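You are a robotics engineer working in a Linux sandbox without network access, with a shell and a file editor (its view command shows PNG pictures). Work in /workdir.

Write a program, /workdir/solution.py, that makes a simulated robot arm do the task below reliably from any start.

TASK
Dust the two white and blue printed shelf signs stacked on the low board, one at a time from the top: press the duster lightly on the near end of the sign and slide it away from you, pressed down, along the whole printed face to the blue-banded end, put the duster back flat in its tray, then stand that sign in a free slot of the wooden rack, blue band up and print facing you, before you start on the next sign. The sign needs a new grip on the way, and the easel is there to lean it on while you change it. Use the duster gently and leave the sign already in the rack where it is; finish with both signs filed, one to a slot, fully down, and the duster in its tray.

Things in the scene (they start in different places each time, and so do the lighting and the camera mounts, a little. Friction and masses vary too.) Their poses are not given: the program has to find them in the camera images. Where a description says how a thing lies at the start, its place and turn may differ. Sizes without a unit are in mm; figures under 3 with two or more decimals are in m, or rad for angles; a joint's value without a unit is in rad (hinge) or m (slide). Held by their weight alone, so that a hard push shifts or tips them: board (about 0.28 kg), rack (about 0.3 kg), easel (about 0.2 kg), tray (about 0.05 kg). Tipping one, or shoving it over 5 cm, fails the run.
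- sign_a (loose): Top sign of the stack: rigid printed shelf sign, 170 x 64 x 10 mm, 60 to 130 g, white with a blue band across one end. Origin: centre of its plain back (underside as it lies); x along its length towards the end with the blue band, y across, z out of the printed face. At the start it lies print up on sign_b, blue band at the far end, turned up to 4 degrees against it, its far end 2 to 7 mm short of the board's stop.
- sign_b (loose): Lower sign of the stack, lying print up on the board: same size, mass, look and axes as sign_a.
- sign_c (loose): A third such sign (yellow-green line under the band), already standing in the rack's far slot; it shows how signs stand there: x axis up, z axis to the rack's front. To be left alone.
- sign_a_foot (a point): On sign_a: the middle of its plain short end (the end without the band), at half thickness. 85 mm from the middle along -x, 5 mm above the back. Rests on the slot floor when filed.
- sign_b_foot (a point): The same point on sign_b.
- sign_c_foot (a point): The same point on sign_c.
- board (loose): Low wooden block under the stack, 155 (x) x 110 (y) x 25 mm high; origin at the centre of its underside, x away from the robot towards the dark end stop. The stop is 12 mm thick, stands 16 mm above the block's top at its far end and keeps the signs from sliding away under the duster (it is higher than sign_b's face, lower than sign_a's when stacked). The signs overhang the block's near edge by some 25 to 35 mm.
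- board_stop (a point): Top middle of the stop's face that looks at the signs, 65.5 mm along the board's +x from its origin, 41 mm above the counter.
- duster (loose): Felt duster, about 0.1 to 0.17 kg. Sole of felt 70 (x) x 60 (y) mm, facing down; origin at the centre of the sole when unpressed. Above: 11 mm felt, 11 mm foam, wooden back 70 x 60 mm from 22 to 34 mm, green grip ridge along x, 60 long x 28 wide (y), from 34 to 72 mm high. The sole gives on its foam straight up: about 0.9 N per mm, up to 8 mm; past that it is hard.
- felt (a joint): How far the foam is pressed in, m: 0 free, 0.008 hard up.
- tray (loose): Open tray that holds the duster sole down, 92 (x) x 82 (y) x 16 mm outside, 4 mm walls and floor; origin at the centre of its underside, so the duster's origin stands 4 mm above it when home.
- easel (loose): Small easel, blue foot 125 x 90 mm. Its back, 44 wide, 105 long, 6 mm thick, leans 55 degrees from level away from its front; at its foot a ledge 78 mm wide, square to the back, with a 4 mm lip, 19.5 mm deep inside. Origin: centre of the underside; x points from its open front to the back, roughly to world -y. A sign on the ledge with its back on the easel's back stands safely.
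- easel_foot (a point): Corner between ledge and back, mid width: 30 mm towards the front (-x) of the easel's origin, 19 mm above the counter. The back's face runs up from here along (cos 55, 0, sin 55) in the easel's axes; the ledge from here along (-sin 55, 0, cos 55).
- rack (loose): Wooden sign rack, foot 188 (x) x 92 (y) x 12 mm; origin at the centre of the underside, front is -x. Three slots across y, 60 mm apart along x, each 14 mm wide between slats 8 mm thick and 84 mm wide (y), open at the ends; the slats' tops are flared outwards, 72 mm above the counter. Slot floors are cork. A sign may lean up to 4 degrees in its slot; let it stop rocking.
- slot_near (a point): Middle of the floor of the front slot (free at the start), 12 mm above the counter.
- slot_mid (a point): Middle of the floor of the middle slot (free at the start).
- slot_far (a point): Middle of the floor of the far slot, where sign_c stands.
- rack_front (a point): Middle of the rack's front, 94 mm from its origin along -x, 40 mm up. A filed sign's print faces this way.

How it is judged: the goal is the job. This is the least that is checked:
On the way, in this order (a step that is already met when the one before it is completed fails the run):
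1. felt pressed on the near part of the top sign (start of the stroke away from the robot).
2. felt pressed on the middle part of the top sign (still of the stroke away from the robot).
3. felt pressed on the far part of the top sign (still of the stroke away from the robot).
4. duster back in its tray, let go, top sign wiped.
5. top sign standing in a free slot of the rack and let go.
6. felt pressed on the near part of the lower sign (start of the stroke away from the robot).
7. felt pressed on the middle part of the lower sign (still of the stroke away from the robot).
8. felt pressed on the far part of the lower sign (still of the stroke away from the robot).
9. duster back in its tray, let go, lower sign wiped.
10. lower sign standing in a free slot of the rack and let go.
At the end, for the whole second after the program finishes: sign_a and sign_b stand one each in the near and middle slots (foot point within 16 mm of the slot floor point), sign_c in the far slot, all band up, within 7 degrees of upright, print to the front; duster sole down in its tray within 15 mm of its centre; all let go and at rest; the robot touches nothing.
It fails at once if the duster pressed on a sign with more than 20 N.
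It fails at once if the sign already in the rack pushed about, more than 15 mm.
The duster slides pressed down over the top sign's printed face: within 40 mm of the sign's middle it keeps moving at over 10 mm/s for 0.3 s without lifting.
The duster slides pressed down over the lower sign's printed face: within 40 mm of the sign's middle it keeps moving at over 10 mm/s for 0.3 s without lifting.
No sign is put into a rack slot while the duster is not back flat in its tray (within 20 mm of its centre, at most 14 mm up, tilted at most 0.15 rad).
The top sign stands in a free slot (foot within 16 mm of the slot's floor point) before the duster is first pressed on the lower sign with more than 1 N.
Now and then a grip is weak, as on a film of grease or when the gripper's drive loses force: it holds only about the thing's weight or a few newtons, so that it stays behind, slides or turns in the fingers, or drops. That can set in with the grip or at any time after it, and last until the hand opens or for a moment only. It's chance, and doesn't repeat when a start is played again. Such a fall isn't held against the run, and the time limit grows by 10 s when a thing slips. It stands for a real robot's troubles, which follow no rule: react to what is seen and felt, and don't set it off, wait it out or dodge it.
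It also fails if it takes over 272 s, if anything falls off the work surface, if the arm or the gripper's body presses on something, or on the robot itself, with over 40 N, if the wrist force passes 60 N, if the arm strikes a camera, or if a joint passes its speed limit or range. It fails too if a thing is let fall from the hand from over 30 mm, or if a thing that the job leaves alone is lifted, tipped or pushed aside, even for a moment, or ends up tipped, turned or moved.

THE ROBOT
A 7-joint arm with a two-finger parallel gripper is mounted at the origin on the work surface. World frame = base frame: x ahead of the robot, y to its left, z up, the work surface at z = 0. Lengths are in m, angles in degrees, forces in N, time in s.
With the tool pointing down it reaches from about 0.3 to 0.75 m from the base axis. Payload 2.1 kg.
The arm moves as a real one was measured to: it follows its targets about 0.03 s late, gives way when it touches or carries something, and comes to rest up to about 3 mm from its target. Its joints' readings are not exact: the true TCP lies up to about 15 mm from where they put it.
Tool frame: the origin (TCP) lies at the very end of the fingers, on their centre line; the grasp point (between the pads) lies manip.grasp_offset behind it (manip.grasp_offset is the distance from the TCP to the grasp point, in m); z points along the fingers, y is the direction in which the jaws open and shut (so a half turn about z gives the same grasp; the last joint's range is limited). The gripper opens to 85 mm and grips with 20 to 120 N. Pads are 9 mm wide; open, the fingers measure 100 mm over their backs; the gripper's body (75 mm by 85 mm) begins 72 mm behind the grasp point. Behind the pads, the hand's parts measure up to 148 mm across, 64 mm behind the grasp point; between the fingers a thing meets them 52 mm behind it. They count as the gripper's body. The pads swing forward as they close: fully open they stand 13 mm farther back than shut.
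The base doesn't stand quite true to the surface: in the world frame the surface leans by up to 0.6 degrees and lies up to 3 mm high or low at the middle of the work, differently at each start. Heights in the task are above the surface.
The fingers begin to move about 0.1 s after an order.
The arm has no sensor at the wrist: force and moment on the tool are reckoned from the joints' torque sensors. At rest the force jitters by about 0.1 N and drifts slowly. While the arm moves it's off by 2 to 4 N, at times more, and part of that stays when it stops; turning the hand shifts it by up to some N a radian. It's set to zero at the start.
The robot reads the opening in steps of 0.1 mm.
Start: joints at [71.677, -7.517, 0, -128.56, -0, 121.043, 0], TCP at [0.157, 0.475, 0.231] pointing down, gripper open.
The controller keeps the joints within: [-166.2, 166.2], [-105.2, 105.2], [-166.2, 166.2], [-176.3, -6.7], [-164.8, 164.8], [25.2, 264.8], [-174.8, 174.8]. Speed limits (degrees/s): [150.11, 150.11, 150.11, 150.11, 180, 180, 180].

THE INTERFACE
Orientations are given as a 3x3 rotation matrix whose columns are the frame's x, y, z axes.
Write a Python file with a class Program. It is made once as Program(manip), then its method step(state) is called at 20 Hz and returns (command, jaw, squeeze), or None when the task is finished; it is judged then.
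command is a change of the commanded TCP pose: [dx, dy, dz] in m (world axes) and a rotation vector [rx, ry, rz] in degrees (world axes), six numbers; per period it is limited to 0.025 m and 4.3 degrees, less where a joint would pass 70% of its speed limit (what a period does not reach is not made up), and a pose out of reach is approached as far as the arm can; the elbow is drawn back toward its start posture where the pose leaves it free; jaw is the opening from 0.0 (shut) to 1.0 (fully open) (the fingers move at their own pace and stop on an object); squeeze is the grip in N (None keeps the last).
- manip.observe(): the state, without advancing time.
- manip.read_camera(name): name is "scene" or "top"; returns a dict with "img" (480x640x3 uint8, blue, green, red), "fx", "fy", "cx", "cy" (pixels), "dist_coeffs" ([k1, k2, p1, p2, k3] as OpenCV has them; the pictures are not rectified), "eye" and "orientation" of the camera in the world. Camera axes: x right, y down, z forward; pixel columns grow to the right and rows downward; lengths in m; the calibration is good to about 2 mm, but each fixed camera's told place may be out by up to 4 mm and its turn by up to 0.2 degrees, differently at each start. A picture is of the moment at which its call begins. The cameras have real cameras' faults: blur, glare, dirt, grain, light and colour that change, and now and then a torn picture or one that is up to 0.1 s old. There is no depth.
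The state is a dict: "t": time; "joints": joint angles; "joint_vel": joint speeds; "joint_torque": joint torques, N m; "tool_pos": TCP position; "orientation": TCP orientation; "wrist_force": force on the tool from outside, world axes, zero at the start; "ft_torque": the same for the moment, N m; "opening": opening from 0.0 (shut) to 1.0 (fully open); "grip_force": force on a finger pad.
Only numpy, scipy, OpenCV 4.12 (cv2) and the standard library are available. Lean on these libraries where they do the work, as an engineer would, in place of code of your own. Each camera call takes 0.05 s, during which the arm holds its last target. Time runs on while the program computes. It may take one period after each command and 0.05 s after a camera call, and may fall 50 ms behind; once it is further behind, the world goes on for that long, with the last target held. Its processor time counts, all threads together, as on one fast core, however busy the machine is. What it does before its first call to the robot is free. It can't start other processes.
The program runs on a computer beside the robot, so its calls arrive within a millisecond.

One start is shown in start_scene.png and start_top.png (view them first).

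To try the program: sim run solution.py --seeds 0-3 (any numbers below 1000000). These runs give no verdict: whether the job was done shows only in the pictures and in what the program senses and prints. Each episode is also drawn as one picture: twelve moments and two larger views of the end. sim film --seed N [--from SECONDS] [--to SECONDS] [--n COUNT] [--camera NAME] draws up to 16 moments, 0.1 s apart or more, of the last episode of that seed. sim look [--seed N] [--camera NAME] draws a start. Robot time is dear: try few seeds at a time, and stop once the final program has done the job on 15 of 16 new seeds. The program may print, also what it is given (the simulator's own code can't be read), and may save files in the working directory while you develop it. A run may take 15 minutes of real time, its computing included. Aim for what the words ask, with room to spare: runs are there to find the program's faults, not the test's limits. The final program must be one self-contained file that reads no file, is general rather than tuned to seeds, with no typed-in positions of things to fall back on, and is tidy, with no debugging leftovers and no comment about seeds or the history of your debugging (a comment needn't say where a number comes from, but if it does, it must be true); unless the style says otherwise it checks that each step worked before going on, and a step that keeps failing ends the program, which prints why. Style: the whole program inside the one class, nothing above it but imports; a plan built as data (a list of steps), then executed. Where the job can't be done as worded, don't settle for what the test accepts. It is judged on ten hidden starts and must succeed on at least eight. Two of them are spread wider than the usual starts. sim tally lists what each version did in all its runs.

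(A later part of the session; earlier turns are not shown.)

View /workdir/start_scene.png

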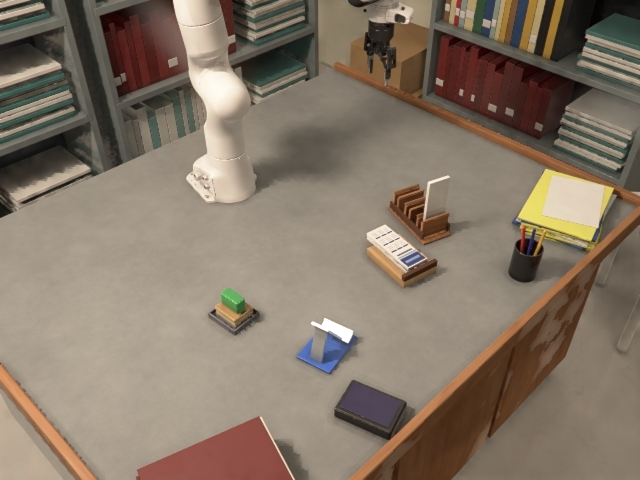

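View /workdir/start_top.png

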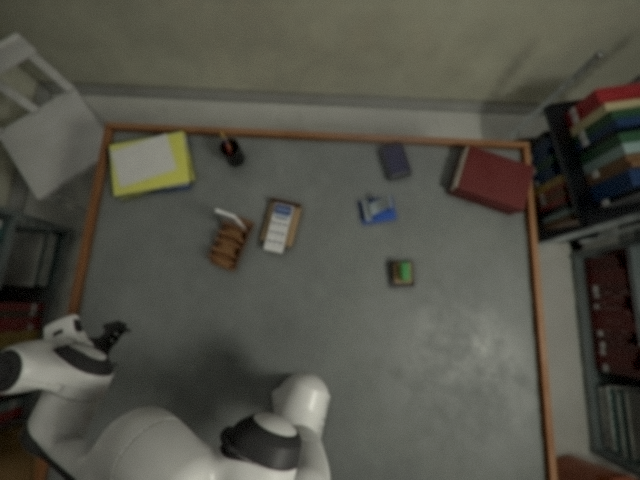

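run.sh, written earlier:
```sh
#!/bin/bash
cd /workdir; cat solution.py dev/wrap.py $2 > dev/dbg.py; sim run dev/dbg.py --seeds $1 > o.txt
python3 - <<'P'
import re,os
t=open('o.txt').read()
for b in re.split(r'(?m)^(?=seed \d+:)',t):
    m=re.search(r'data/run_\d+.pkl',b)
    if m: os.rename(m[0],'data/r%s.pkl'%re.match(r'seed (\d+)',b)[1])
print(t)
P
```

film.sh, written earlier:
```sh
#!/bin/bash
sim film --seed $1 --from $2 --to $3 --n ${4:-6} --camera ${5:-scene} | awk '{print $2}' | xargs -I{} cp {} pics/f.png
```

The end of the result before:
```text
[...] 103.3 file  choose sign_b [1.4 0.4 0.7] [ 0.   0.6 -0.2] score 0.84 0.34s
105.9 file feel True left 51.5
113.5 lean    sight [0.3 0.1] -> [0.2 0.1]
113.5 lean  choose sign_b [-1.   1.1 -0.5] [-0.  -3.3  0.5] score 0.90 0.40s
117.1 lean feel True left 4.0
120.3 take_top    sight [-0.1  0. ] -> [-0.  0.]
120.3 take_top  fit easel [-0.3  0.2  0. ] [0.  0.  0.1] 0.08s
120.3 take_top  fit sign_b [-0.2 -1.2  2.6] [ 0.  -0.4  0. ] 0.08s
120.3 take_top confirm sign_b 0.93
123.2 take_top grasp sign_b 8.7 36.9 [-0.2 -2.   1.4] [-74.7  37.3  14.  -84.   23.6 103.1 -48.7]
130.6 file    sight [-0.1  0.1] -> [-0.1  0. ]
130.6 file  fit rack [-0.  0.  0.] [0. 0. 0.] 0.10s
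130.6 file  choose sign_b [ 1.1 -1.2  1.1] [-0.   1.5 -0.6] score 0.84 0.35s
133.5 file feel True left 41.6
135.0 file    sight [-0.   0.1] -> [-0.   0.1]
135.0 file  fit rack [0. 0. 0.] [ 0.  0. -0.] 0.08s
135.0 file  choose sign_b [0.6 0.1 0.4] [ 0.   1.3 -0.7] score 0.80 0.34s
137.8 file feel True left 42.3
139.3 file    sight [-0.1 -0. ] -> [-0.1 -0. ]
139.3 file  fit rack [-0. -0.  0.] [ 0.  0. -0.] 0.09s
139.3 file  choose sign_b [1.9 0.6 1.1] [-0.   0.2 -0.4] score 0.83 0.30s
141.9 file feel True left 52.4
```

```bash
cd /workdir && python3 dev/lg.py 210 56 60.6 3; echo; python3 dev/lg.py 210 95.5 97.8 2; echo; python3 dev/lg.py 210 100 102.2 2; echo; python3 dev/lg.py 210 104.6 106.3 2; python3 dev/show.py 210 94 104 >/dev/null; python3 - <<'P'
import pickle,numpy as np,sys
sys.path.insert(0,'.')
from scipy.spatial.transform import Rotation as R
np.set_printoptions(precision=2,suppress=True)
log,fits,(rel,fv,fp),out=pickle.load(open('data/r210.pkl','rb'))
for n,T in fp.items(): print(n,T[:3,3]*1000,R.from_matrix(T[:3,:3]).as_euler('ZYX',degrees=True))
for t,V,b0,b1,sl,held in fits:
    if held and held in sl and b1[held][1][2,0]>.95:
        Ri=np.linalg.inv(b1['rack'][1]); f=Ri@b1[held][1]; h=Ri@b1['hand'][1]
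        print(round(t,1),b1['rack'][1][:2,3]*1000,'foot',(f@[-.085,0,.005,1])[:3]*1000,'signz',f[:3,2]*57.3,'hand y',h[:3,1]*57.3)
P
```

View /workdir/pics/show.png

```text
56.10 file/move [596.9 286.7 245.1] [ 0.1 -0.3  1.6] F [-1.  -0.8 -0.4] g 8.7 36.9
56.25 file/move [596.  286.4 241.8] [-1.6 -1.5  8. ] F [-0.9 -1.2  1.6] g 8.7 36.8
56.40 file/move [596.3 288.8 231.2] [-1.4  0.7 -0.6] F [-0.4 -0.7 -1.5] g 8.7 36.8
56.55 file/settle/wait [597.8 287.9 231.1] [ 0.1 -0.2 -0.6] F [-0.1 -1.4 -1.1] g 8.7 36.8
56.70 file/settle [597.9 288.  232.4] [ 0.2 -0.1  0.7] F [-0.  -0.8 -1. ] g 8.7 36.8
56.85 file/feel/feel [597.4 287.8 231.3] [-0.3 -0.3  3.3] F [-0.1 -0.1 -0.5] g 8.7 36.8
57.00 file/feel/feel [596.8 287.4 227.4] [-0.9 -0.7  3. ] F [-1.  -0.9  0.3] g 8.7 36.8
57.15 file/feel/feel [597.4 287.9 223.3] [-0.3 -0.2  2.6] F [-0.3 -1.4  0.4] g 8.7 36.8
57.30 file/feel/feel [597.4 287.9 219.9] [-0.3 -0.2  2.9] F [-0.7 -1.9 -0.1] g 8.7 36.8
57.45 file/feel/feel [597.5 287.9 216.2] [-0.2 -0.2  2.9] F [-0.9 -1.2 -0.8] g 8.7 36.8
57.60 file/feel/feel [597.6 288.1 212.4] [-0.1 -0.   2.8] F [-1.3 -1.4 -0.4] g 8.7 36.8
57.75 file/feel/feel [597.6 288.  208.8] [-0.1 -0.1  2.9] F [-1.3 -1.8 -0.4] g 8.7 36.8
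57.90 file/feel/feel [597.6 288.1 205.1] [-0.1 -0.   2.9] F [-0.7 -2.  -0.1] g 8.7 36.8
58.05 file/feel/feel [597.7 288.1 201.4] [-0.   0.   2.8] F [-0.7 -1.9 -0.1] g 8.7 36.8
58.20 file/feel/feel [597.7 288.1 197.8] [-0.  -0.   2.9] F [-0.5 -1.9  0. ] g 8.7 36.8
58.35 file/feel/feel [597.7 288.1 194.1] [-0.  -0.   2.9] F [-0.1 -1.   0.5] g 8.7 36.8
58.50 file/feel/feel [597.7 288.1 190.4] [-0.   0.   2.9] F [ 0.2 -0.8 -0.7] g 8.7 36.8
58.65 file/feel/feel [597.7 288.1 186.8] [-0.   0.   2.9] F [-0.  -0.4  0.2] g 8.7 36.8
58.80 file/feel/feel [597.7 288.1 183.1] [-0.  -0.   2.9] F [ 0.4 -0.8  0.9] g 8.7 36.8
58.95 file/feel/feel [597.7 288.1 179.4] [-0.   0.   2.9] F [-0.  -1.6  1.7] g 8.7 36.8
59.10 file/feel/feel [597.7 288.1 175.7] [-0.   0.   2.9] F [ 0.6 -1.3  0.4] g 8.7 36.8
59.25 file/feel/feel [597.7 288.1 172. ] [-0.   0.   2.9] F [-0.  -1.2  1.3] g 8.7 36.8
59.40 file/feel/feel [597.7 288.1 168.4] [0.  0.  2.9] F [-0.9 -1.   0.9] g 8.7 36.8
59.55 file/feel/feel [597.7 288.1 164.7] [-0.   0.   2.9] F [-1.1 -0.5  1.5] g 8.7 36.8
59.70 file/feel/feel [597.7 288.1 161.2] [0.  0.  2.4] F [-0.3 -1.3  0.5] g 8.7 36.8
59.85 file/feel/feel [597.7 288.1 158.4] [0.  0.  2.6] F [-0.8 -1.1  1.3] g 8.7 36.8
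60.00 file/feel/feel [597.7 288.1 155.4] [-0.   0.   2.6] F [-0.9 -1.2  1.3] g 8.7 36.8
60.15 file/feel/feel [597.7 288.1 152.3] [0.  0.  2.6] F [-1.6 -0.6  0.9] g 8.7 36.8
60.30 file/feel/feel [598.1 288.3 150.5] [0.4 0.2 1. ] F [-1.8 -0.4  5.6] g 8.7 37.6
60.45 file/release/wait [598.2 288.4 150.6] [0.5 0.3 1.1] F [-1.9 -0.2  2.1] g 8.7 37.2
60.60 file/release/fingers [598.2 288.4 150.6] [0.5 0.3 1.1] F [-1.7 -0.2  2.2] g 8.7 37.2

95.52 file/move [544.9 322.6 230.7] [-1.9  1.1 -0.5] F [-0.6  0.  -1.2] g 8.7 36.8
95.62 file/settle/wait [545.8 322.7 229.3] [-1.   1.1 -1.9] F [-0.6 -0.6 -0.6] g 8.7 36.8
95.72 file/settle/wait [547.6 321.  231.5] [ 0.8 -0.5  0.3] F [-0.7 -1.1  0.6] g 8.7 36.8
95.82 file/settle [547.3 321.1 231.7] [ 0.5 -0.4  0.5] F [-0.9 -0.6 -0.2] g 8.7 36.8
95.92 file/feel/feel [546.7 321.8 231.3] [-0.1  0.2  2.6] F [-0.9 -0.2  0.3] g 8.7 36.8
96.02 file/feel/feel [546.2 321.  229.7] [-0.6 -0.5  3.5] F [-1.4 -0.4  0.8] g 8.7 36.8
96.12 file/feel/feel [546.1 320.6 226.8] [-0.7 -1.   3. ] F [-0.6 -0.2 -0.2] g 8.7 36.8
96.22 file/feel/feel [546.6 321.2 224. ] [-0.2 -0.3  2.7] F [-0.6 -0.3 -0.7] g 8.7 36.8
96.32 file/feel/feel [546.5 321.4 221.6] [-0.3 -0.1  2.7] F [-1.1 -0.1 -0.7] g 8.7 36.8
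96.42 file/feel/feel [546.5 321.3 219.4] [-0.3 -0.2  2.9] F [-0.6  0.3 -0.3] g 8.7 36.8
96.52 file/feel/feel [546.6 321.3 217. ] [-0.2 -0.3  3. ] F [-0.7  0.6  1.4] g 8.7 36.8
96.62 file/feel/feel [546.7 321.4 214.4] [-0.1 -0.1  2.8] F [-0.3  1.4  1.7] g 8.7 36.8
96.72 file/feel/feel [546.7 321.5 211.9] [-0.1 -0.   2.8] F [-0.6  0.6  2.1] g 8.7 36.8
96.82 file/feel/feel [546.7 321.5 209.5] [-0.1 -0.1  2.9] F [-0.5  1.2  1.7] g 8.7 36.8
96.92 file/feel/feel [546.7 321.4 207.1] [-0.1 -0.1  2.9] F [-0.8  0.3  1.8] g 8.7 36.8
97.02 file/feel/feel [546.7 321.5 204.6] [-0.1 -0.   2.9] F [-1.  -0.2  1.7] g 8.7 36.9
97.12 file/feel/feel [546.5 321.8 202.3] [-0.3  0.3  3. ] F [-3.4 -2.2  9.8] g 8.7 38.3
97.22 file/feel/feel [546.9 322.  202.2] [0.1 0.5 5.4] F [-3.  -2.   6.8] g 8.7 37.5
97.32 file/feel/feel [547.  322.1 202.1] [0.2 0.6 1. ] F [-4.1 -2.5 11.2] g 8.7 38.1
97.42 file/move [547.1 322.3 202.3] [0.3 0.7 0.8] F [-2.5 -1.3  3.7] g 8.7 37.2
97.52 file/move [547.1 322.3 202.4] [ 0.3  0.8 -1.6] F [-2.4 -1.2  1.7] g 8.7 37.1
97.62 file/move [547.2 322.4 203.3] [ 0.4  0.9 -5.9] F [-2.3 -0.7 -0.4] g 8.7 36.8
97.72 file/move [548.  322.5 208.6] [ 1.2  1.  -7.8] F [-1.  -0.4 -1.2] g 8.7 36.8

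100.00 file/settle/wait [542.2 324.8 230.7] [-2.   1.   0.4] F [-0.7 -0.8 -1.3] g 8.7 36.9
100.10 file/settle/wait [542.7 325.6 229.4] [-1.4  1.9 -0.9] F [-0.6 -1.   0.8] g 8.7 36.9
100.20 file/settle/wait [544.2 323.8 230.2] [ 0.   0.  -0.1] F [ 0.3 -1.4  0.9] g 8.7 36.9
100.30 file/feel/feel [544.1 323.8 230.3] [-0.   0.1  2.4] F [ 0.5 -1.2  1.1] g 8.7 36.9
100.40 file/feel/feel [543.  324.3 229. ] [-1.2  0.5  3.6] F [ 0.2 -1.1  1. ] g 8.7 36.9
100.50 file/feel/feel [543.1 324.  226.1] [-1.1  0.3  3.2] F [-0.1 -1.3  0.9] g 8.7 36.9
100.60 file/feel/feel [543.9 323.8 223.1] [-0.3 -0.   2.6] F [ 1.  -1.4  0.3] g 8.7 36.9
100.70 file/feel/feel [543.9 324.  220.7] [-0.3  0.2  2.6] F [ 0.2 -1.9 -0.8] g 8.7 36.9
100.80 file/feel/feel [543.6 324.2 218.6] [-0.5  0.4  3. ] F [ 0.5 -2.6 -0.5] g 8.7 36.9
100.90 file/feel/feel [543.8 323.9 216.1] [-0.4  0.1  3. ] F [-0.2 -2.9  0. ] g 8.7 36.9
101.00 file/feel/feel [544.  323.7 213.5] [-0.1 -0.1  2.9] F [-1.  -2.1 -0.2] g 8.7 36.9
101.10 file/feel/feel [544.  323.9 211. ] [-0.1  0.1  2.8] F [-0.7 -1.6 -0.2] g 8.7 36.9
101.20 file/feel/feel [544.  323.9 208.6] [-0.2  0.1  2.9] F [-0.4 -1.1 -0.2] g 8.7 36.9
101.30 file/feel/feel [544.  323.8 206.2] [-0.1  0.   2.9] F [-0.5 -0.5 -0.7] g 8.7 36.9
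101.40 file/feel/feel [544.1 323.7 203.7] [-0.  -0.   2.9] F [ 0.  -0.4 -0.6] g 8.7 36.9
101.50 file/feel/feel [544.5 324.  202.3] [0.4 0.2 3.9] F [0.  0.1 1.5] g 8.7 37.1
101.60 file/feel/feel [544.7 324.2 202. ] [0.6 0.4 6.1] F [-1.5 -0.2  6.4] g 8.7 37.6
101.70 file/feel/feel [544.8 324.3 201.9] [0.7 0.5 1. ] F [-2.7 -0.7 10.3] g 8.7 38.1
101.80 file/move [545.  324.3 202.3] [0.9 0.5 0.9] F [-1.2  0.3  1.7] g 8.7 37.1
101.90 file/move [545.1 324.3 202.4] [ 1.   0.5 -1.5] F [-1.1  0.3  0.7] g 8.7 37.0
102.00 file/move [545.1 324.3 203.4] [ 1.   0.5 -5.8] F [-1.1  0.  -1.4] g 8.7 36.9
102.10 file/move [545.6 324.2 208.7] [ 1.4  0.5 -7.7] F [-0.2 -0.4 -0.9] g 8.7 36.8
102.20 file/move [545.6 324.1 217.9] [ 1.5  0.4 -6.5] F [ 0.2  0.  -1.1] g 8.7 36.9

104.62 file/settle/wait [549.2 321.3 229.3] [-0.1  1.   0.5] F [-1.4 -0.2 -1.3] g 8.7 36.9
104.72 file/settle [549.3 321.  229.3] [0.  0.7 0.5] F [-1.3 -0.6 -1.8] g 8.7 36.9
104.83 file/feel/feel [549.3 320.5 229. ] [0.  0.2 1.4] F [-0.6 -0.4 -1.5] g 8.7 36.9
104.92 file/feel/feel [548.7 320.3 228.1] [-0.6  0.   3. ] F [-0.3 -0.6 -1.1] g 8.7 36.9
105.03 file/feel/feel [548.  320.  225.6] [-1.3 -0.3  3. ] F [ 0.1 -0.3 -0.4] g 8.7 36.9
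105.12 file/feel/feel [548.7 320.2 222.7] [-0.6 -0.1  2.5] F [0.3 0.1 0.3] g 8.7 36.9
105.22 file/feel/feel [549.  320.2 219.9] [-0.3 -0.1  2.2] F [ 1.  -0.3  0. ] g 8.7 36.9
105.33 file/feel/feel [549.  320.3 217.8] [-0.3 -0.   2.5] F [ 0.5 -0.9 -0. ] g 8.7 36.9
105.42 file/feel/feel [548.9 320.3 215.5] [-0.4 -0.   2.7] F [ 0.6 -0.6 -0.3] g 8.7 36.9
105.53 file/feel/feel [549.  320.2 212.9] [-0.3 -0.1  2.6] F [ 0.5 -0.5 -0.2] g 8.7 36.9
105.62 file/feel/feel [549.3 320.3 210.5] [-0.1 -0.   2.6] F [-0.4 -1.1  5.8] g 8.7 37.8
105.72 file/feel/feel [549.8 320.7 210.3] [0.5 0.4 4.8] F [-0.  -0.6  4.8] g 8.7 37.5
105.83 file/feel/feel [549.8 320.8 210.1] [0.5 0.5 7.1] F [-0.6 -1.1  9. ] g 8.7 37.9
105.92 file/move [550.1 320.9 210.3] [0.8 0.6 1.2] F [-0.2 -1.   3.7] g 8.7 37.4
106.03 file/move [550.2 320.9 210.4] [ 0.9  0.6 -0.9] F [ 0.6 -0.2  1.6] g 8.7 37.1
106.12 file/move [550.3 321.1 211.1] [ 1.   0.8 -5.9] F [ 0.6 -0.2 -0.8] g 8.7 36.9
106.22 file/move [550.6 321.  215.8] [ 1.3  0.7 -9. ] F [ 0.7 -1.  -1. ] g 8.7 36.9
easel [ 419.25 -456.28    0.  ] [-109.25    0.      0.  ]
tray [ 536.11 -265.1     0.  ] [0.34 0.   0.  ]
duster [ 537.87 -268.24    2.7 ] [-0.02  0.    0.  ]
rack [595.56 284.72   0.  ] [-32.75   0.     0.  ]
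sign_c [650.26 248.64  97.  ] [-33.05 -89.77  -0.05]
board [644.94  67.98   0.  ] [5.13 0.   0.  ]
sign_b [619.46  67.34  25.  ] [3.85 0.   0.  ]
sign_a [618.53  68.03  35.  ] [7.89 0.   0.  ]
55.2 [595.43 284.9 ] foot [ -0.61  -0.51 107.36] signz [-57.3   -0.04   0.29] hand y [57.3   0.04  0.06]
94.4 [595.35 285.08] foot [-62.88  -0.79 107.81] signz [-57.28   0.04   1.61] hand y [57.3  -0.05  0.07]
98.9 [595.3  285.17] foot [-61.2    1.5  102.51] signz [-57.29   0.01   0.78] hand y [57.27 -0.01  1.73]
103.3 [595.32 285.2 ] foot [-63.97   0.68 103.32] signz [-57.3   -0.01   0.47] hand y [57.24  0.04  2.63]
130.6 [595.29 285.22] foot [-62.6    0.17 107.93] signz [-57.28  -0.02   1.38] hand y [57.3   0.01  0.09]
135.0 [595.3  285.24] foot [-62.09   1.48 102.5 ] signz [-57.29  -0.02   1.28] hand y [57.28  0.01  1.52]
139.3 [595.3  285.24] foot [-63.76   1.24 103.77] signz [-57.3    0.02   0.06] hand y [57.23  0.01  2.92]
```

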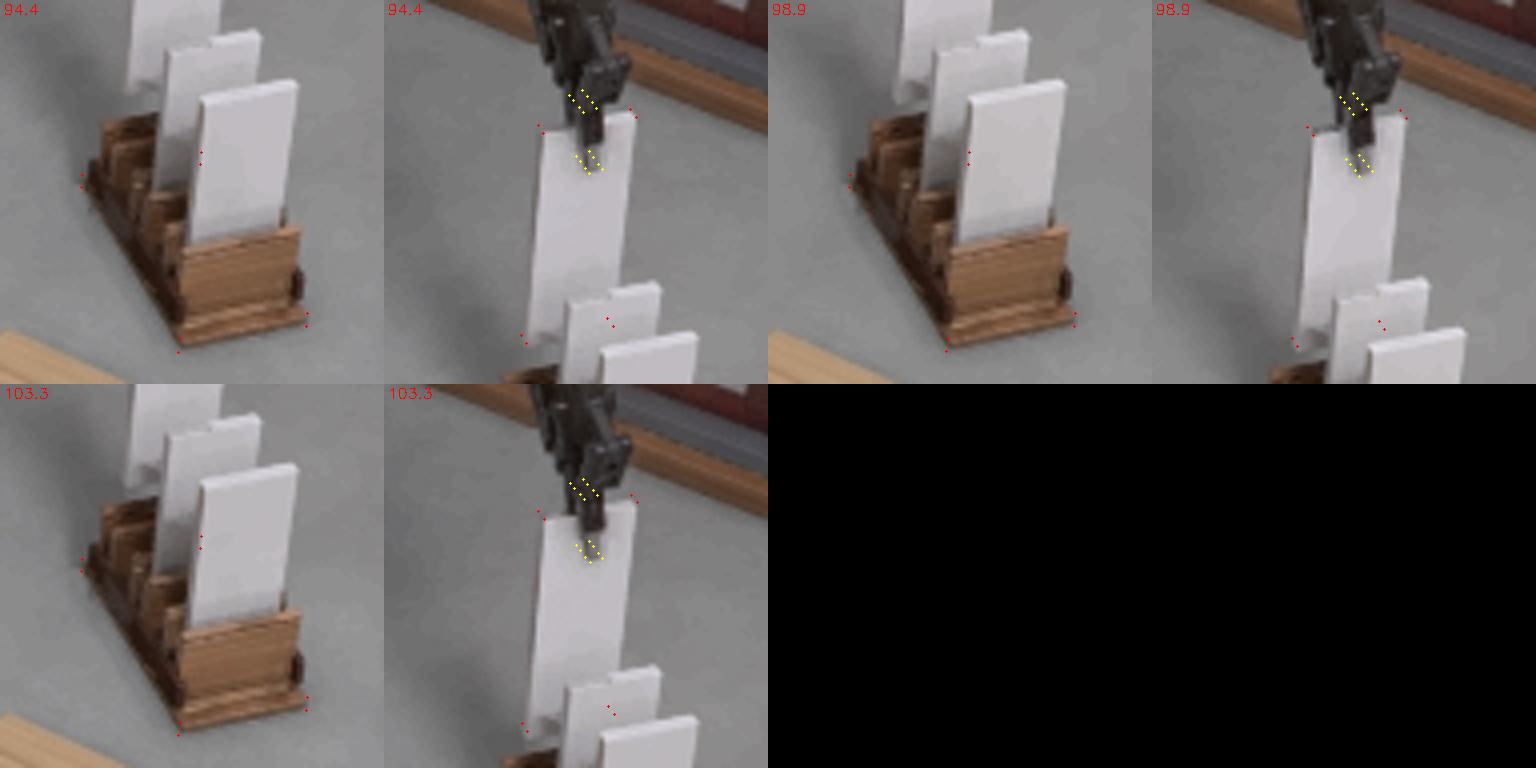

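```bash
cd /workdir && ls -lt data/r*.pkl | head -30; cat > dev/pitch.py <<'P'
import pickle,numpy as np,sys,glob
sys.path.insert(0,'.')
from scipy.spatial.transform import Rotation as R
np.set_printoptions(precision=1,suppress=True,linewidth=200)
for s in sys.argv[1:]:
    try: log,fits,_,out=pickle.load(open(f'data/r{s}.pkl','rb'))
    except Exception as e: print(s,e); continue
    for t,V,b0,b1,sl,held in fits:
        if held and held in sl and b1[held][1][2,0]>.95:
            rk=b1['rack'][1]; v=V[0].eye-rk[:3,3]; v=v@rk[:3,:3]
            d=np.linalg.inv(b0[held][1])@b1[held][1]
            Ri=np.linalg.inv(rk)
            f0,f1=[(Ri@b[held][1]@[-.085,0,.005,1])[:3]*1000 for b in(b0,b1)]
            nx=[o for o in out if 'file feel' in o and t<float(o.split()[0])<t+6.5]
            print(s,round(t),'view %3.0f'%np.degrees(np.arctan2(v[1],v[0])),'d',d[:3,3]*1000,R.from_matrix(d[:3,:3]).as_rotvec(degrees=True),'dfoot',f1-f0,[n.split('feel')[1] for n in nx])
P
python3 dev/pitch.py 0 5 7 8 10 13 20 21 22 23 100 101 102 103 210
```

```text
-rw-r--r-- 1 agent agent 33882107 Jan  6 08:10 data/r210.pkl
-rw-r--r-- 1 agent agent 17681129 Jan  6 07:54 data/r4.pkl
-rw-r--r-- 1 agent agent 17672054 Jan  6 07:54 data/r3.pkl
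-rw-r--r-- 1 agent agent 44497250 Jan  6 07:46 data/r102.pkl
-rw-r--r-- 1 agent agent 40693825 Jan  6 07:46 data/r101.pkl
-rw-r--r-- 1 agent agent 38803328 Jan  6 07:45 data/r103.pkl
-rw-r--r-- 1 agent agent 38746973 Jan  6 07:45 data/r100.pkl
-rw-r--r-- 1 agent agent 42694198 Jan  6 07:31 data/r20.pkl
-rw-r--r-- 1 agent agent 38817797 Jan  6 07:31 data/r23.pkl
-rw-r--r-- 1 agent agent 38748475 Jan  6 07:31 data/r21.pkl
-rw-r--r-- 1 agent agent 38676035 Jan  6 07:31 data/r22.pkl
-rw-r--r-- 1 agent agent 54408531 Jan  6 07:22 data/r8.pkl
-rw-r--r-- 1 agent agent 54128692 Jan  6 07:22 data/r7.pkl
-rw-r--r-- 1 agent agent 48614083 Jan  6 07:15 data/r10.pkl
-rw-r--r-- 1 agent agent 28666753 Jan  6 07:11 data/r5.pkl
-rw-r--r-- 1 agent agent 28550737 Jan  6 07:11 data/r13.pkl
-rw-r--r-- 1 agent agent 28490481 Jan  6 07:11 data/r0.pkl
-rw-r--r-- 1 agent agent 26438678 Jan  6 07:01 data/r9.pkl
-rw-r--r-- 1 agent agent 22193672 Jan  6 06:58 data/r2.pkl
-rw-r--r-- 1 agent agent 12851667 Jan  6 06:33 data/r2_first.pkl
0 79 view -55 d [-0.2 -1.3  1.1] [-0.   0.4 -0.2] dfoot [-1.7 -1.  -0.2] [' False left 1.9', ' True left 10.4']
0 142 view -55 d [-0.6 -1.7  0.9] [-0.   0.3 -0.1] dfoot [-1.4 -1.5 -0.5] [' False left 2.0', ' True left 10.7']
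5 82 view -68 d [ 0.  -0.4  0.7] [0.  0.2 0. ] dfoot [-1.1 -0.5  0. ] [' False left 2.1', ' True left 10.1']
5 152 view -68 d [-0.5 -0.4  0.5] [-0.   0.2 -0.4] dfoot [-0.8  0.2 -0.4] [' False left 2.0', ' True left 10.3']
7 148 view -76 d [2.6 2.7 0.9] [ 0.  -0.1  0.1] dfoot [-0.7  2.6  2.6] [' False left 2.2', ' True left 8.8']
8 121 view -52 d [-26.8  -0.9  -0.1] [0.1 0.2 0.1] dfoot [ -0.1  -1.2 -26.7] []
8 160 view -52 d [-0.1 -0.9  0.6] [ 0.   1.6 -0.3] dfoot [-3.  -0.5  0.1] [' True left 35.2']
8 164 view -52 d [ 0.2 -0.9  0.7] [-0.   0.6 -0.1] dfoot [-1.7 -0.7  0.3] [' False left 2.1', ' True left 4.2']
10 148 view -55 d [-1.4 -2.4  0.7] [-0.   0.4 -0.3] dfoot [-1.3 -1.9 -1.4] [' False left 2.2', ' True left 8.8']
13 80 view -68 d [-0.6  0.5 -0.5] [ 0.   0.1 -0.3] dfoot [ 0.3  1.  -0.6] [' False left 2.7', ' True left 9.2']
13 144 view -68 d [-1.2 -0.3 -0.9] [-0.   0.2 -0.1] dfoot [ 0.6 -0.2 -1.2] [' False left 2.1', ' True left 9.2']
20 88 view -78 d [0.4 0.6 1.2] [ 0.   0.2 -0.3] dfoot [-1.5  1.   0.4] [' False left 1.8', ' True left 6.7']
20 161 view -78 d [0.2 0.5 1. ] [-0.   0.2 -0.4] dfoot [-1.3  1.1  0.2] [' False left 1.3', ' True left 5.7']
21 82 view -97 d [-0.6 -1.  -0.3] [ 0.  -0.3  0.1] dfoot [ 0.7 -1.2 -0.6] [' False left 2.0', ' True left 13.0']
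21 148 view -97 d [ 0.2  0.2 -0.2] [ 0.  -0.   0.2] dfoot [ 0.2 -0.   0.2] [' False left 1.5', ' True left 10.2']
22 80 view -68 d [-2.1 -4.3  0.9] [-0.   0.4 -0.3] dfoot [-1.4 -3.9 -2.1] [' False left 2.2', ' True left 12.1']
22 144 view -68 d [-1.1 -2.7  0.8] [ 0.   0.1 -0.1] dfoot [-0.9 -2.6 -1.1] [' False left 1.3', ' True left 9.2']
23 87 view -88 d [-0.7 -0.9 -0.4] [0. 0. 0.] dfoot [ 0.3 -0.9 -0.7] [' False left 1.8', ' True left 6.8']
23 153 view -88 d [-0.4 -0.3  0. ] [-0.   0.1 -0. ] dfoot [-0.2 -0.3 -0.4] [' False left 1.9', ' True left 7.1']
100 81 view -81 d [0.2 0.2 0.6] [-0.   0.5  0.1] dfoot [-1.4  0.1  0.3] [' False left 1.8', ' True left 8.9']
100 149 view -81 d [0.4 0.2 0.9] [-0.   0.1  0.1] dfoot [-1.   0.1  0.4] [' False left 1.5', ' True left 9.6']
101 82 view -50 d [-1.7 -2.3 -0.7] [-0.  -0.8  0.1] dfoot [ 1.8 -2.5 -1.7] [' False left 1.8', ' True left 4.9']
101 150 view -50 d [-1.2 -1.7 -0.3] [ 0.  -0.1 -0.2] dfoot [ 0.4 -1.3 -1.2] [' True left 34.2']
101 155 view -50 d [1.3 0.4 0.9] [0. 0. 0.] dfoot [-0.9  0.4  1.3] [' False left 2.0', ' True left 3.3']
102 96 view -78 d [0.9 1.5 0.4] [ 0.   0.  -0.1] dfoot [-0.5  1.6  0.9] [' False left 1.7', ' True left 9.6']
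102 161 view -78 d [0.7 1.2 0.8] [-0.   0.2 -0.2] dfoot [-1.1  1.6  0.7] [' False left 1.2', ' True left 10.6']
103 85 view -48 d [-1.2 -1.9 -0. ] [ 0.  -0.1 -0.4] dfoot [ 0.1 -1.3 -1.2] [' False left 1.9', ' True left 7.9']
103 152 view -48 d [-0.9 -2.9  0.5] [ 0.  -0.5  0. ] dfoot [ 0.2 -3.  -1. ] [' False left 1.3', ' True left 8.7']
210 55 view -26 d [ 0.5 -1.4  0.5] [ 0.   0.3 -0.4] dfoot [-1.  -0.9  0.5] [' False left 1.7', ' True left 8.9']
210 94 view -26 d [ 1.  -1.4  1. ] [ 0.   1.7 -0.6] dfoot [-3.5 -0.5  1.2] [' True left 41.2']
210 99 view -26 d [0.8 0.2 0.4] [-0.   0.8 -0.7] dfoot [-1.6  1.2  0.8] [' True left 41.9']
210 103 view -26 d [1.4 0.4 0.7] [ 0.   0.6 -0.2] dfoot [-1.6  0.7  1.5] [' True left 51.5']
210 131 view -26 d [ 1.1 -1.2  1.1] [-0.   1.5 -0.6] dfoot [-3.2 -0.2  1.2] [' True left 41.6']
210 135 view -26 d [0.6 0.1 0.4] [ 0.   1.3 -0.7] dfoot [-2.4  1.1  0.8] [' True left 42.3']
210 139 view -26 d [1.9 0.6 1.1] [-0.   0.2 -0.4] dfoot [-1.4  1.2  1.9] [' True left 52.4']
```

```bash
cd /workdir && md5sum solution.py; cat > dev/pitch2.py <<'P'
import pickle,numpy as np,sys,copy
sys.path.insert(0,'.')
from solution import Program
from scipy.spatial.transform import Rotation as R
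np.set_printoptions(precision=1,suppress=True,linewidth=200)
p=Program(None); p.top_shift=np.ones(2)
for s in sys.argv[1:]:
    log,fits,_,out=pickle.load(open(f'data/r{s}.pkl','rb')); last=-99
    for t,V,b0,b1,sl,held in fits:
        if held and held in sl and b1[held][1][2,0]>.95:
            if t-last<8: last=t; continue
            last=t
            v=copy.copy(V[0]); v.image=(v.image.astype(np.float32)-100)/60
            Ri=np.linalg.inv(b1['rack'][1]); row=[]
            for sl in [(2,3,2,0,2.5,.7),(2,3,1,0,.4,.7),(2,3,.6,0,.15,.7),(2,3,1,0,0,.7),(2,3,.5,0,0,.7),(6,6,1,.7,.7,7.7)]:
                b=dict(b0); p.refine([v],b,{held:sl},(1.5,1.5,1,1,0,0,0,0))
                f0,f1=[(Ri@x[held][1]@[-.085,0,.005,1])[0]*1000 for x in(b0,b)]
                row.append('%5.1f (%.2f)'%(f1-f0,p.agreement([v],b,held)))
            print('%4s %4d'%(s,t),*row)
P
python3 dev/pitch2.py 8 10 20 21 22 23 100 101 102 103 210
```

```text
1059645d12a6619a5ffb6f1c6306f28c  solution.py
   8  121   0.9 (0.79)   0.5 (0.79)   0.2 (0.79)   0.5 (0.79)   0.2 (0.79)   0.1 (0.80)
   8  159  -2.9 (0.91)  -1.2 (0.91)  -0.4 (0.91)  -0.5 (0.91)  -0.2 (0.91)  -1.3 (0.91)
Traceback (most recent call last):
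  File "/workdir/dev/pitch2.py", line 16, in <module>
    b=dict(b0); p.refine([v],b,{held:sl},(1.5,1.5,1,1,0,0,0,0))
                ~~~~~~~~^^^^^^^^^^^^^^^^^^^^^^^^^^^^^^^^^^^^^^^
  File "/workdir/solution.py", line 1049, in refine
    normal, right = map(sum, zip(*[self.compare(view, bodies, list(slacks), soften) for view in shifted]))
                                   ~~~~~~~~~~~~^^^^^^^^^^^^^^^^^^^^^^^^^^^^^^^^^^^^
  File "/workdir/solution.py", line 1007, in compare
    drawn, image, drawing, used = self.paint(view, bodies, wanted, soften)
                                  ~~~~~~~~~~^^^^^^^^^^^^^^^^^^^^^^^^^^^^^^
  File "/workdir/solution.py", line 973, in paint
    drawn = self.draw(view, bodies, wanted, 8, 2 if view.name == "top" or soften else 3)
  File "/workdir/solution.py", line 933, in draw
    paints = np.float32([np.multiply(self.COLOURS[colour.split()[0]], shade / 140)
                                     ~~~~~~~~~~~~^^^^^^^^^^^^^^^^^^^
KeyError: 'pad'
```

```bash
cd /workdir && python3 dev/pitch2.py 20 21 22 23 100 101 102 103 210
```

```text
  20   88  -1.4 (0.95)  -1.1 (0.94)  -0.7 (0.94)  -1.0 (0.94)  -0.6 (0.94)  -0.9 (0.94)
  20  161  -1.3 (0.95)  -1.0 (0.95)  -0.7 (0.95)  -0.9 (0.95)  -0.5 (0.95)  -1.1 (0.96)
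  21   81   0.6 (0.92)   0.4 (0.92)   0.2 (0.93)   0.1 (0.93)   0.1 (0.93)  -0.0 (0.95)
  21  147   0.2 (0.96)   0.2 (0.96)   0.1 (0.96)   0.2 (0.96)   0.1 (0.96)  -0.3 (0.97)
  22   80  -1.4 (0.92)  -0.7 (0.92)  -0.3 (0.92)  -0.5 (0.92)  -0.2 (0.92)  -0.9 (0.92)
  22  144  -0.9 (0.93)  -0.6 (0.93)  -0.3 (0.93)  -0.5 (0.93)  -0.2 (0.93)  -0.6 (0.93)
  23   86   0.3 (0.99)   0.3 (0.99)   0.3 (0.99)   0.4 (0.99)   0.3 (0.99)   0.3 (0.99)
  23  152  -0.2 (0.98)  -0.2 (0.98)  -0.1 (0.98)   0.0 (0.98)   0.0 (0.98)  -0.3 (0.98)
 100   81  -1.4 (0.89)  -0.7 (0.89)  -0.4 (0.89)  -0.4 (0.89)  -0.2 (0.89)  -0.8 (0.89)
 100  149  -1.0 (0.91)  -0.7 (0.90)  -0.4 (0.90)  -0.7 (0.90)  -0.3 (0.90)  -0.4 (0.90)
 101   82   1.9 (0.92)   1.0 (0.92)   0.2 (0.93)   0.3 (0.93)   0.1 (0.93)   1.0 (0.92)
 101  149   0.4 (0.94)   0.2 (0.94)   0.1 (0.94)   0.1 (0.94)   0.0 (0.94)  -0.1 (0.94)
 102   95  -0.5 (0.97)  -0.4 (0.97)  -0.3 (0.97)  -0.4 (0.97)  -0.2 (0.97)  -0.4 (0.97)
 102  160  -1.1 (0.97)  -0.9 (0.97)  -0.5 (0.97)  -0.6 (0.97)  -0.3 (0.97)  -0.9 (0.97)
 103   85   0.2 (0.88)   0.1 (0.88)   0.0 (0.88)   0.0 (0.88)   0.0 (0.88)  -0.4 (0.88)
 103  152   0.2 (0.84)  -0.0 (0.84)  -0.0 (0.84)  -0.2 (0.84)  -0.0 (0.84)  -0.1 (0.84)
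 210   55  -1.0 (0.88)  -0.3 (0.88)  -0.1 (0.88)  -0.2 (0.88)  -0.1 (0.88)  -0.3 (0.88)
 210   94  -3.5 (0.85)  -0.5 (0.84)  -0.2 (0.84)  -0.3 (0.84)  -0.1 (0.84)  -0.8 (0.85)
 210  130  -3.1 (0.83)  -0.5 (0.82)  -0.1 (0.82)  -0.3 (0.82)  -0.1 (0.82)  -1.0 (0.83)
```

```bash
cd /workdir && PYTHONPATH=dev python3 - <<'P'
from ed import *
edit("(2, 3, 2, 0, 2.5, 0.7)","(2, 3, 1, 0, 0.3, 0.7)")
edit("for aside in (0, -0.003, 0.003):","for aside in (0, -0.003, 0.003, -0.006, 0.006):")
edit('''        """Shut the fingers on a thing, which centres and squares it between the pads."""
''','')
edit('''        middle = self.pose((0, 0, 0.005))
        in_hand = np.linalg.inv(self.tool()) @ self.things[name] @ middle
        in_hand[1, 3] = 0
''','''        self.held, self.held_gap = name, self.gap()
        self.in_hand = self.squared(np.linalg.inv(self.tool()) @ self.things[name])

    def squared(self, in_hand):
        """A pose in the hand, centred and squared between the pads as the shut fingers leave it."""
        middle = self.pose((0, 0, 0.005))
        in_hand = in_hand @ middle
        in_hand[1, 3] = 0
''')
edit('''        self.held, self.held_gap, self.in_hand = name, self.gap(), in_hand @ np.linalg.inv(middle)
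''','''        return in_hand @ np.linalg.inv(middle)
''')
edit('''        name, bodies, tool = self.held, self.bodies(), self.tool()
''','''        self.in_hand = self.squared(self.in_hand)
        name, bodies, tool = self.held, self.bodies(), self.tool()
''')
P
awk 'length>120{print FNR": "length}' solution.py; grep -n "def grasp" -A18 solution.py; md5sum solution.py; sim run solution.py --seeds 210,300,301,302 | tee w1.txt | grep -v "s  calibration at\|s  survey\|s  dusting\|pick the\|lean the\|by its top"
```

```text
750:    def grasp(self, name, width):
751-        yield from self.settle()
752-        yield from self.fingers(0)
753-        self.found.discard(name)
754-        self.expect(name, -0.006 < self.gap() - width < 0.003, "is not between the fingers")
755-        self.held, self.held_gap = name, self.gap()
756-        self.in_hand = self.squared(np.linalg.inv(self.tool()) @ self.things[name])
757-
758-    def squared(self, in_hand):
759-        """A pose in the hand, centred and squared between the pads as the shut fingers leave it."""
760-        middle = self.pose((0, 0, 0.005))
761-        in_hand = in_hand @ middle
762-        in_hand[1, 3] = 0
763-        across = in_hand[:3, :3] @ np.round(in_hand[1, :3])
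764-        in_hand[:3, :3] = Rotation.align_vectors([0, 1, 0], across)[0].as_matrix() @ in_hand[:3, :3]
765-        return in_hand @ np.linalg.inv(middle)
766-
767-    def while_firm(self, motion):
768-        """Run a motion until the pads lose their force or the load slides to their tips; tells whether it finished."""
f899b8859fa1d2cf619a341b75f934ad  solution.py
seed 210: ran (158.57 s, 12.22 s of it while the program computed)
  peaks (forces smoothed over 0.04 s; joint_speed as a share of its limit): {'wrist_N': 7.05, 'joint_speed': 0.53}
  printed:
     75.6 s  filing sign_a: stand the sign in the rack
    140.6 s  filing sign_b: stand the sign in the rack
    154.1 s  finish: check the result
    Both signs are dusted and filed.
seed 300: ran (156.6 s, 11.05 s of it while the program computed)
  peaks (forces smoothed over 0.04 s; joint_speed as a share of its limit): {'wrist_N': 9.78, 'joint_speed': 0.52}
  printed:
     71.0 s  filing sign_a: stand the sign in the rack
    134.0 s  Trouble: the grip is weak.
    139.9 s  filing sign_b: stand the sign in the rack
    152.2 s  finish: check the result
    Both signs are dusted and filed.
seed 301: ran (162.18 s, 11.33 s of it while the program computed)
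  peaks (forces smoothed over 0.04 s; joint_speed as a share of its limit): {'wrist_N': 9.81, 'joint_speed': 0.52}
  printed:
     76.0 s  filing sign_a: stand the sign in the rack
    140.3 s  Trouble: the grip is weak.
    146.4 s  filing sign_b: stand the sign in the rack
    157.6 s  finish: check the result
    Both signs are dusted and filed.
seed 302: ran (163.18 s, 10.53 s of it while the program computed)
  peaks (forces smoothed over 0.04 s; joint_speed as a share of its limit): {'wrist_N': 8.76, 'joint_speed': 0.61}
  printed:
     77.6 s  Trouble: the grip is weak.
     83.7 s  filing sign_a: stand the sign in the rack
     89.8 s  Trouble: the sign has shifted in the fingers.
    107.7 s  filing sign_a: stand the sign in the rack
    113.9 s  Trouble: the sign has shifted in the fingers.
    131.5 s  filing sign_a: stand the sign in the rack
    137.8 s  Trouble: the sign has shifted in the fingers.
    155.1 s  filing sign_a: stand the sign in the rack
    Giving up: 'stand the sign in the rack' failed 4 times; the last time, the sign has shifted in the fingers.
seed 210 drawn, picture: /workdir/pics/film_68_210.png
seed 300 drawn, picture: /workdir/pics/film_68_300.png
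seed 301 drawn, picture: /workdir/pics/film_68_301.png
seed 302 drawn, picture: /workdir/pics/film_68_302.png
4 run
```

```bash
cd /workdir && dev/film.sh 302 72 92 16
```

View /workdir/pics/film_68_302.png

View /workdir/pics/f.png

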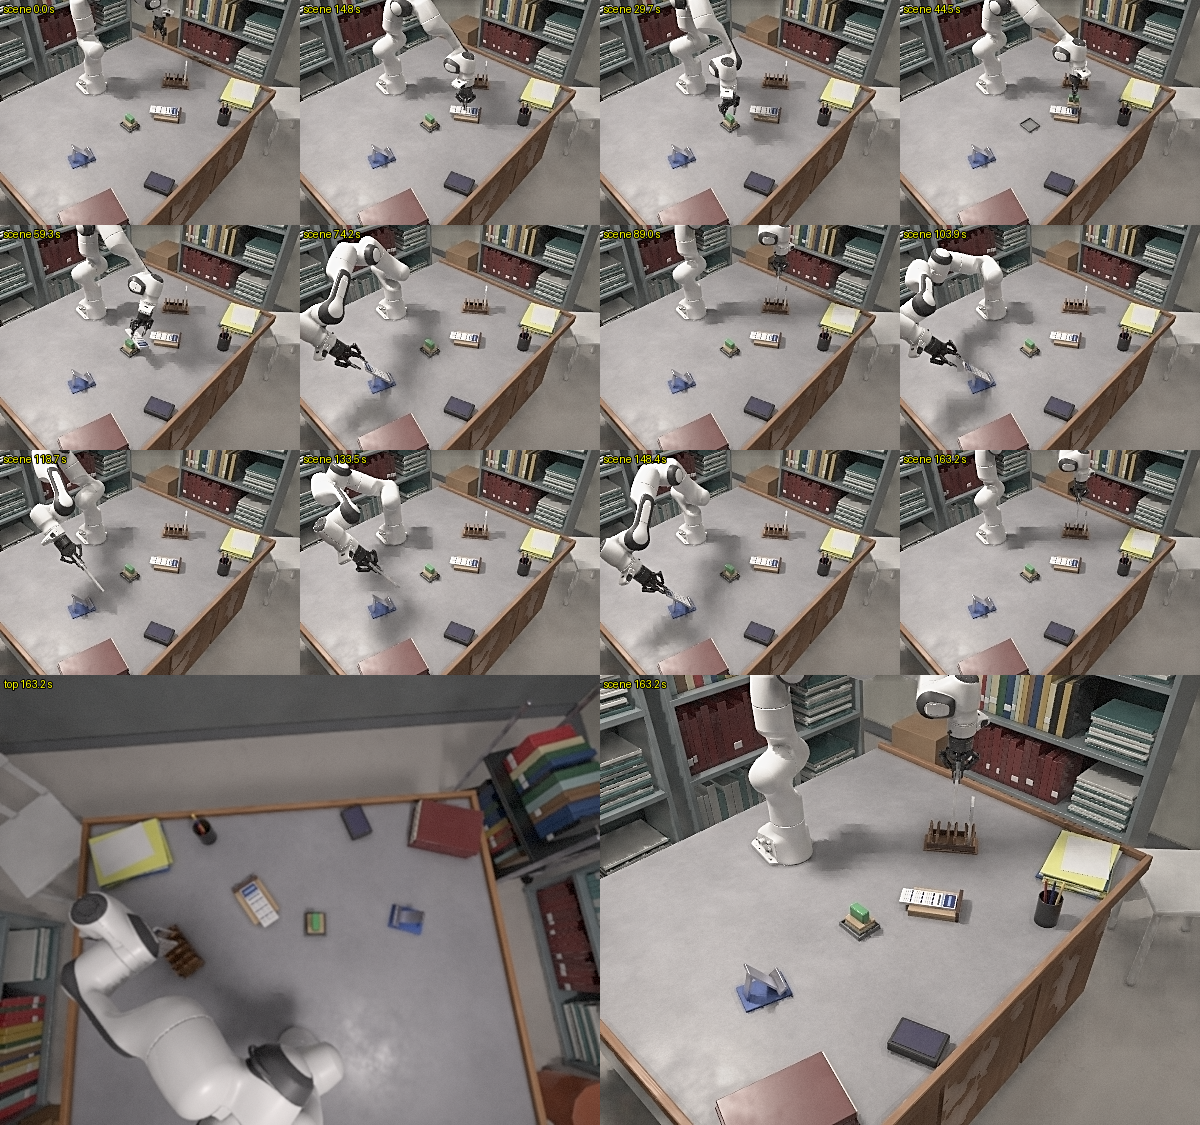

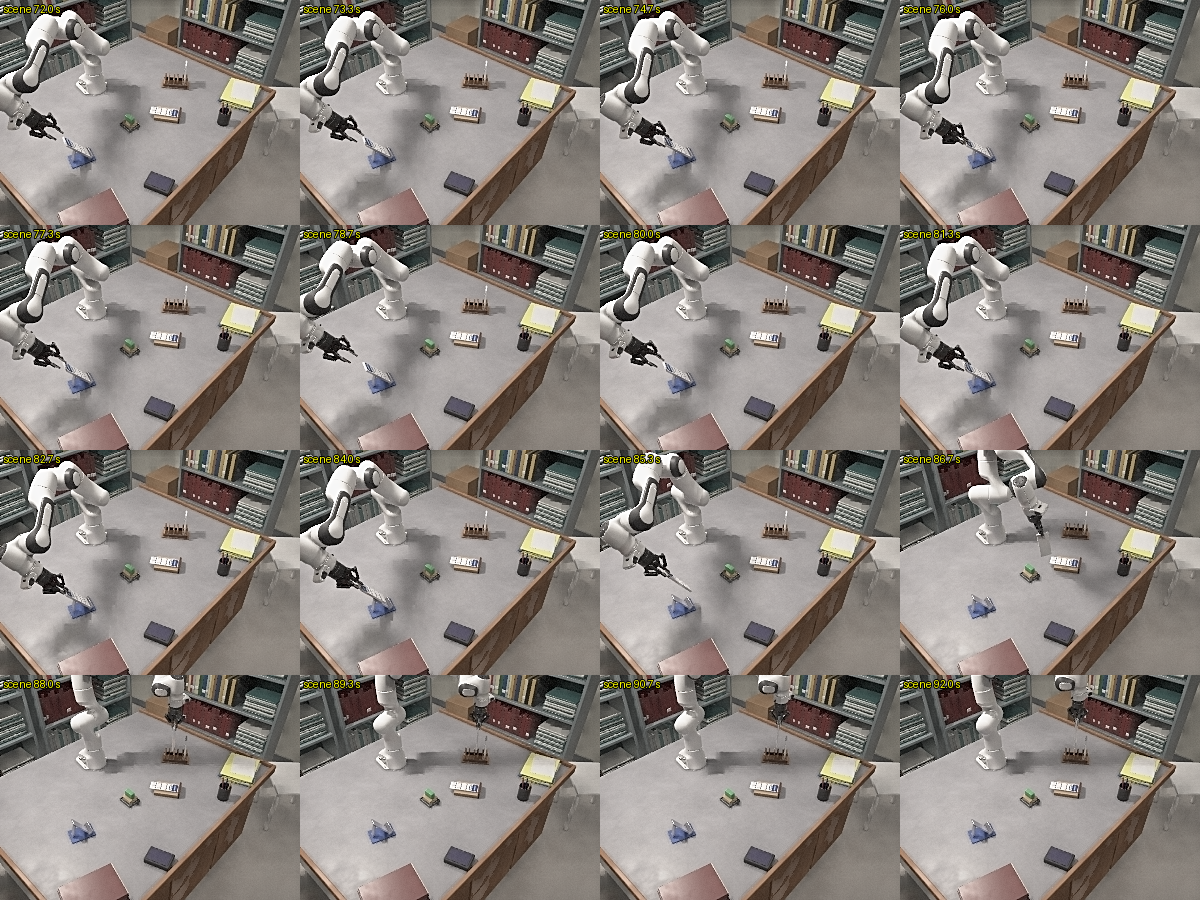

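```bash
cd /workdir && cat > dev/one.py <<'P'


_Dbg = Program
class Program(_Dbg):
    TRIES=1
    def build_plan(s):
        return [p for p in super().build_plan() if 'dusting' not in p.stage and 'sign_b' not in p.stage and p.stage!='finish']
    def check_load(s,v):
        _pk.dump((v,s.picture('top'),dict(s.things),s.state,s.calibration,s.held,s.in_hand,s.top_shift,s.first_views),open('data/load_%d.pkl'%s.state['t'],'wb'))
        return super().check_load(v)
P
dev/run.sh 302 dev/one.py | grep -v "calibration at\|survey\|data/"; python3 dev/show.py 302 45 70; ls data/load*
```

View /workdir/pics/show.png

```text
seed 302: ran (60.16 s, 4.01 s of it while the program computed)
  peaks (forces smoothed over 0.04 s; joint_speed as a share of its limit): {'wrist_N': 8.74, 'joint_speed': 0.52}
  printed:
     25.8 s  filing sign_a: pick the sign up
     32.2 s  filing sign_a: lean the sign on the easel
     43.6 s  filing sign_a: take the sign by its top
     51.9 s  filing sign_a: stand the sign in the rack
    Giving up: 'stand the sign in the rack' failed 1 times; the last time, the sign has shifted in the fingers.
seed 302 drawn, picture: /workdir/pics/film_69_302.png
1 run

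48.3 take_top    sight [-0.2  0.1] -> [-0.  0.]
48.3 take_top  fit easel [ 0.3 -0.3  0. ] [0.  0.  0.1] 0.07s
48.3 take_top  fit sign_a [-0.5  0.9  2. ] [ 0.   0.3 -0. ] 0.07s
48.3 take_top confirm sign_a 0.88
50.9 take_top grasp sign_a 8.6 37.1 [-1.9 -0.4 -1.7] [-74.   36.5  12.7 -85.9  25.7 103.3 -49.7]
58.1 file    sight [-0.3  0.3] -> [-0.2  0.1]
58.1 file  fit rack [ 0.3 -0.5  0. ] [ 0.  0. -0.] 0.07s
58.1 file  choose sign_a [  4.9 -40.5  -0. ] [ 0.1 -0.2 37. ] score 0.84 0.22s
data/load_37.pkl
data/load_58.pkl
```

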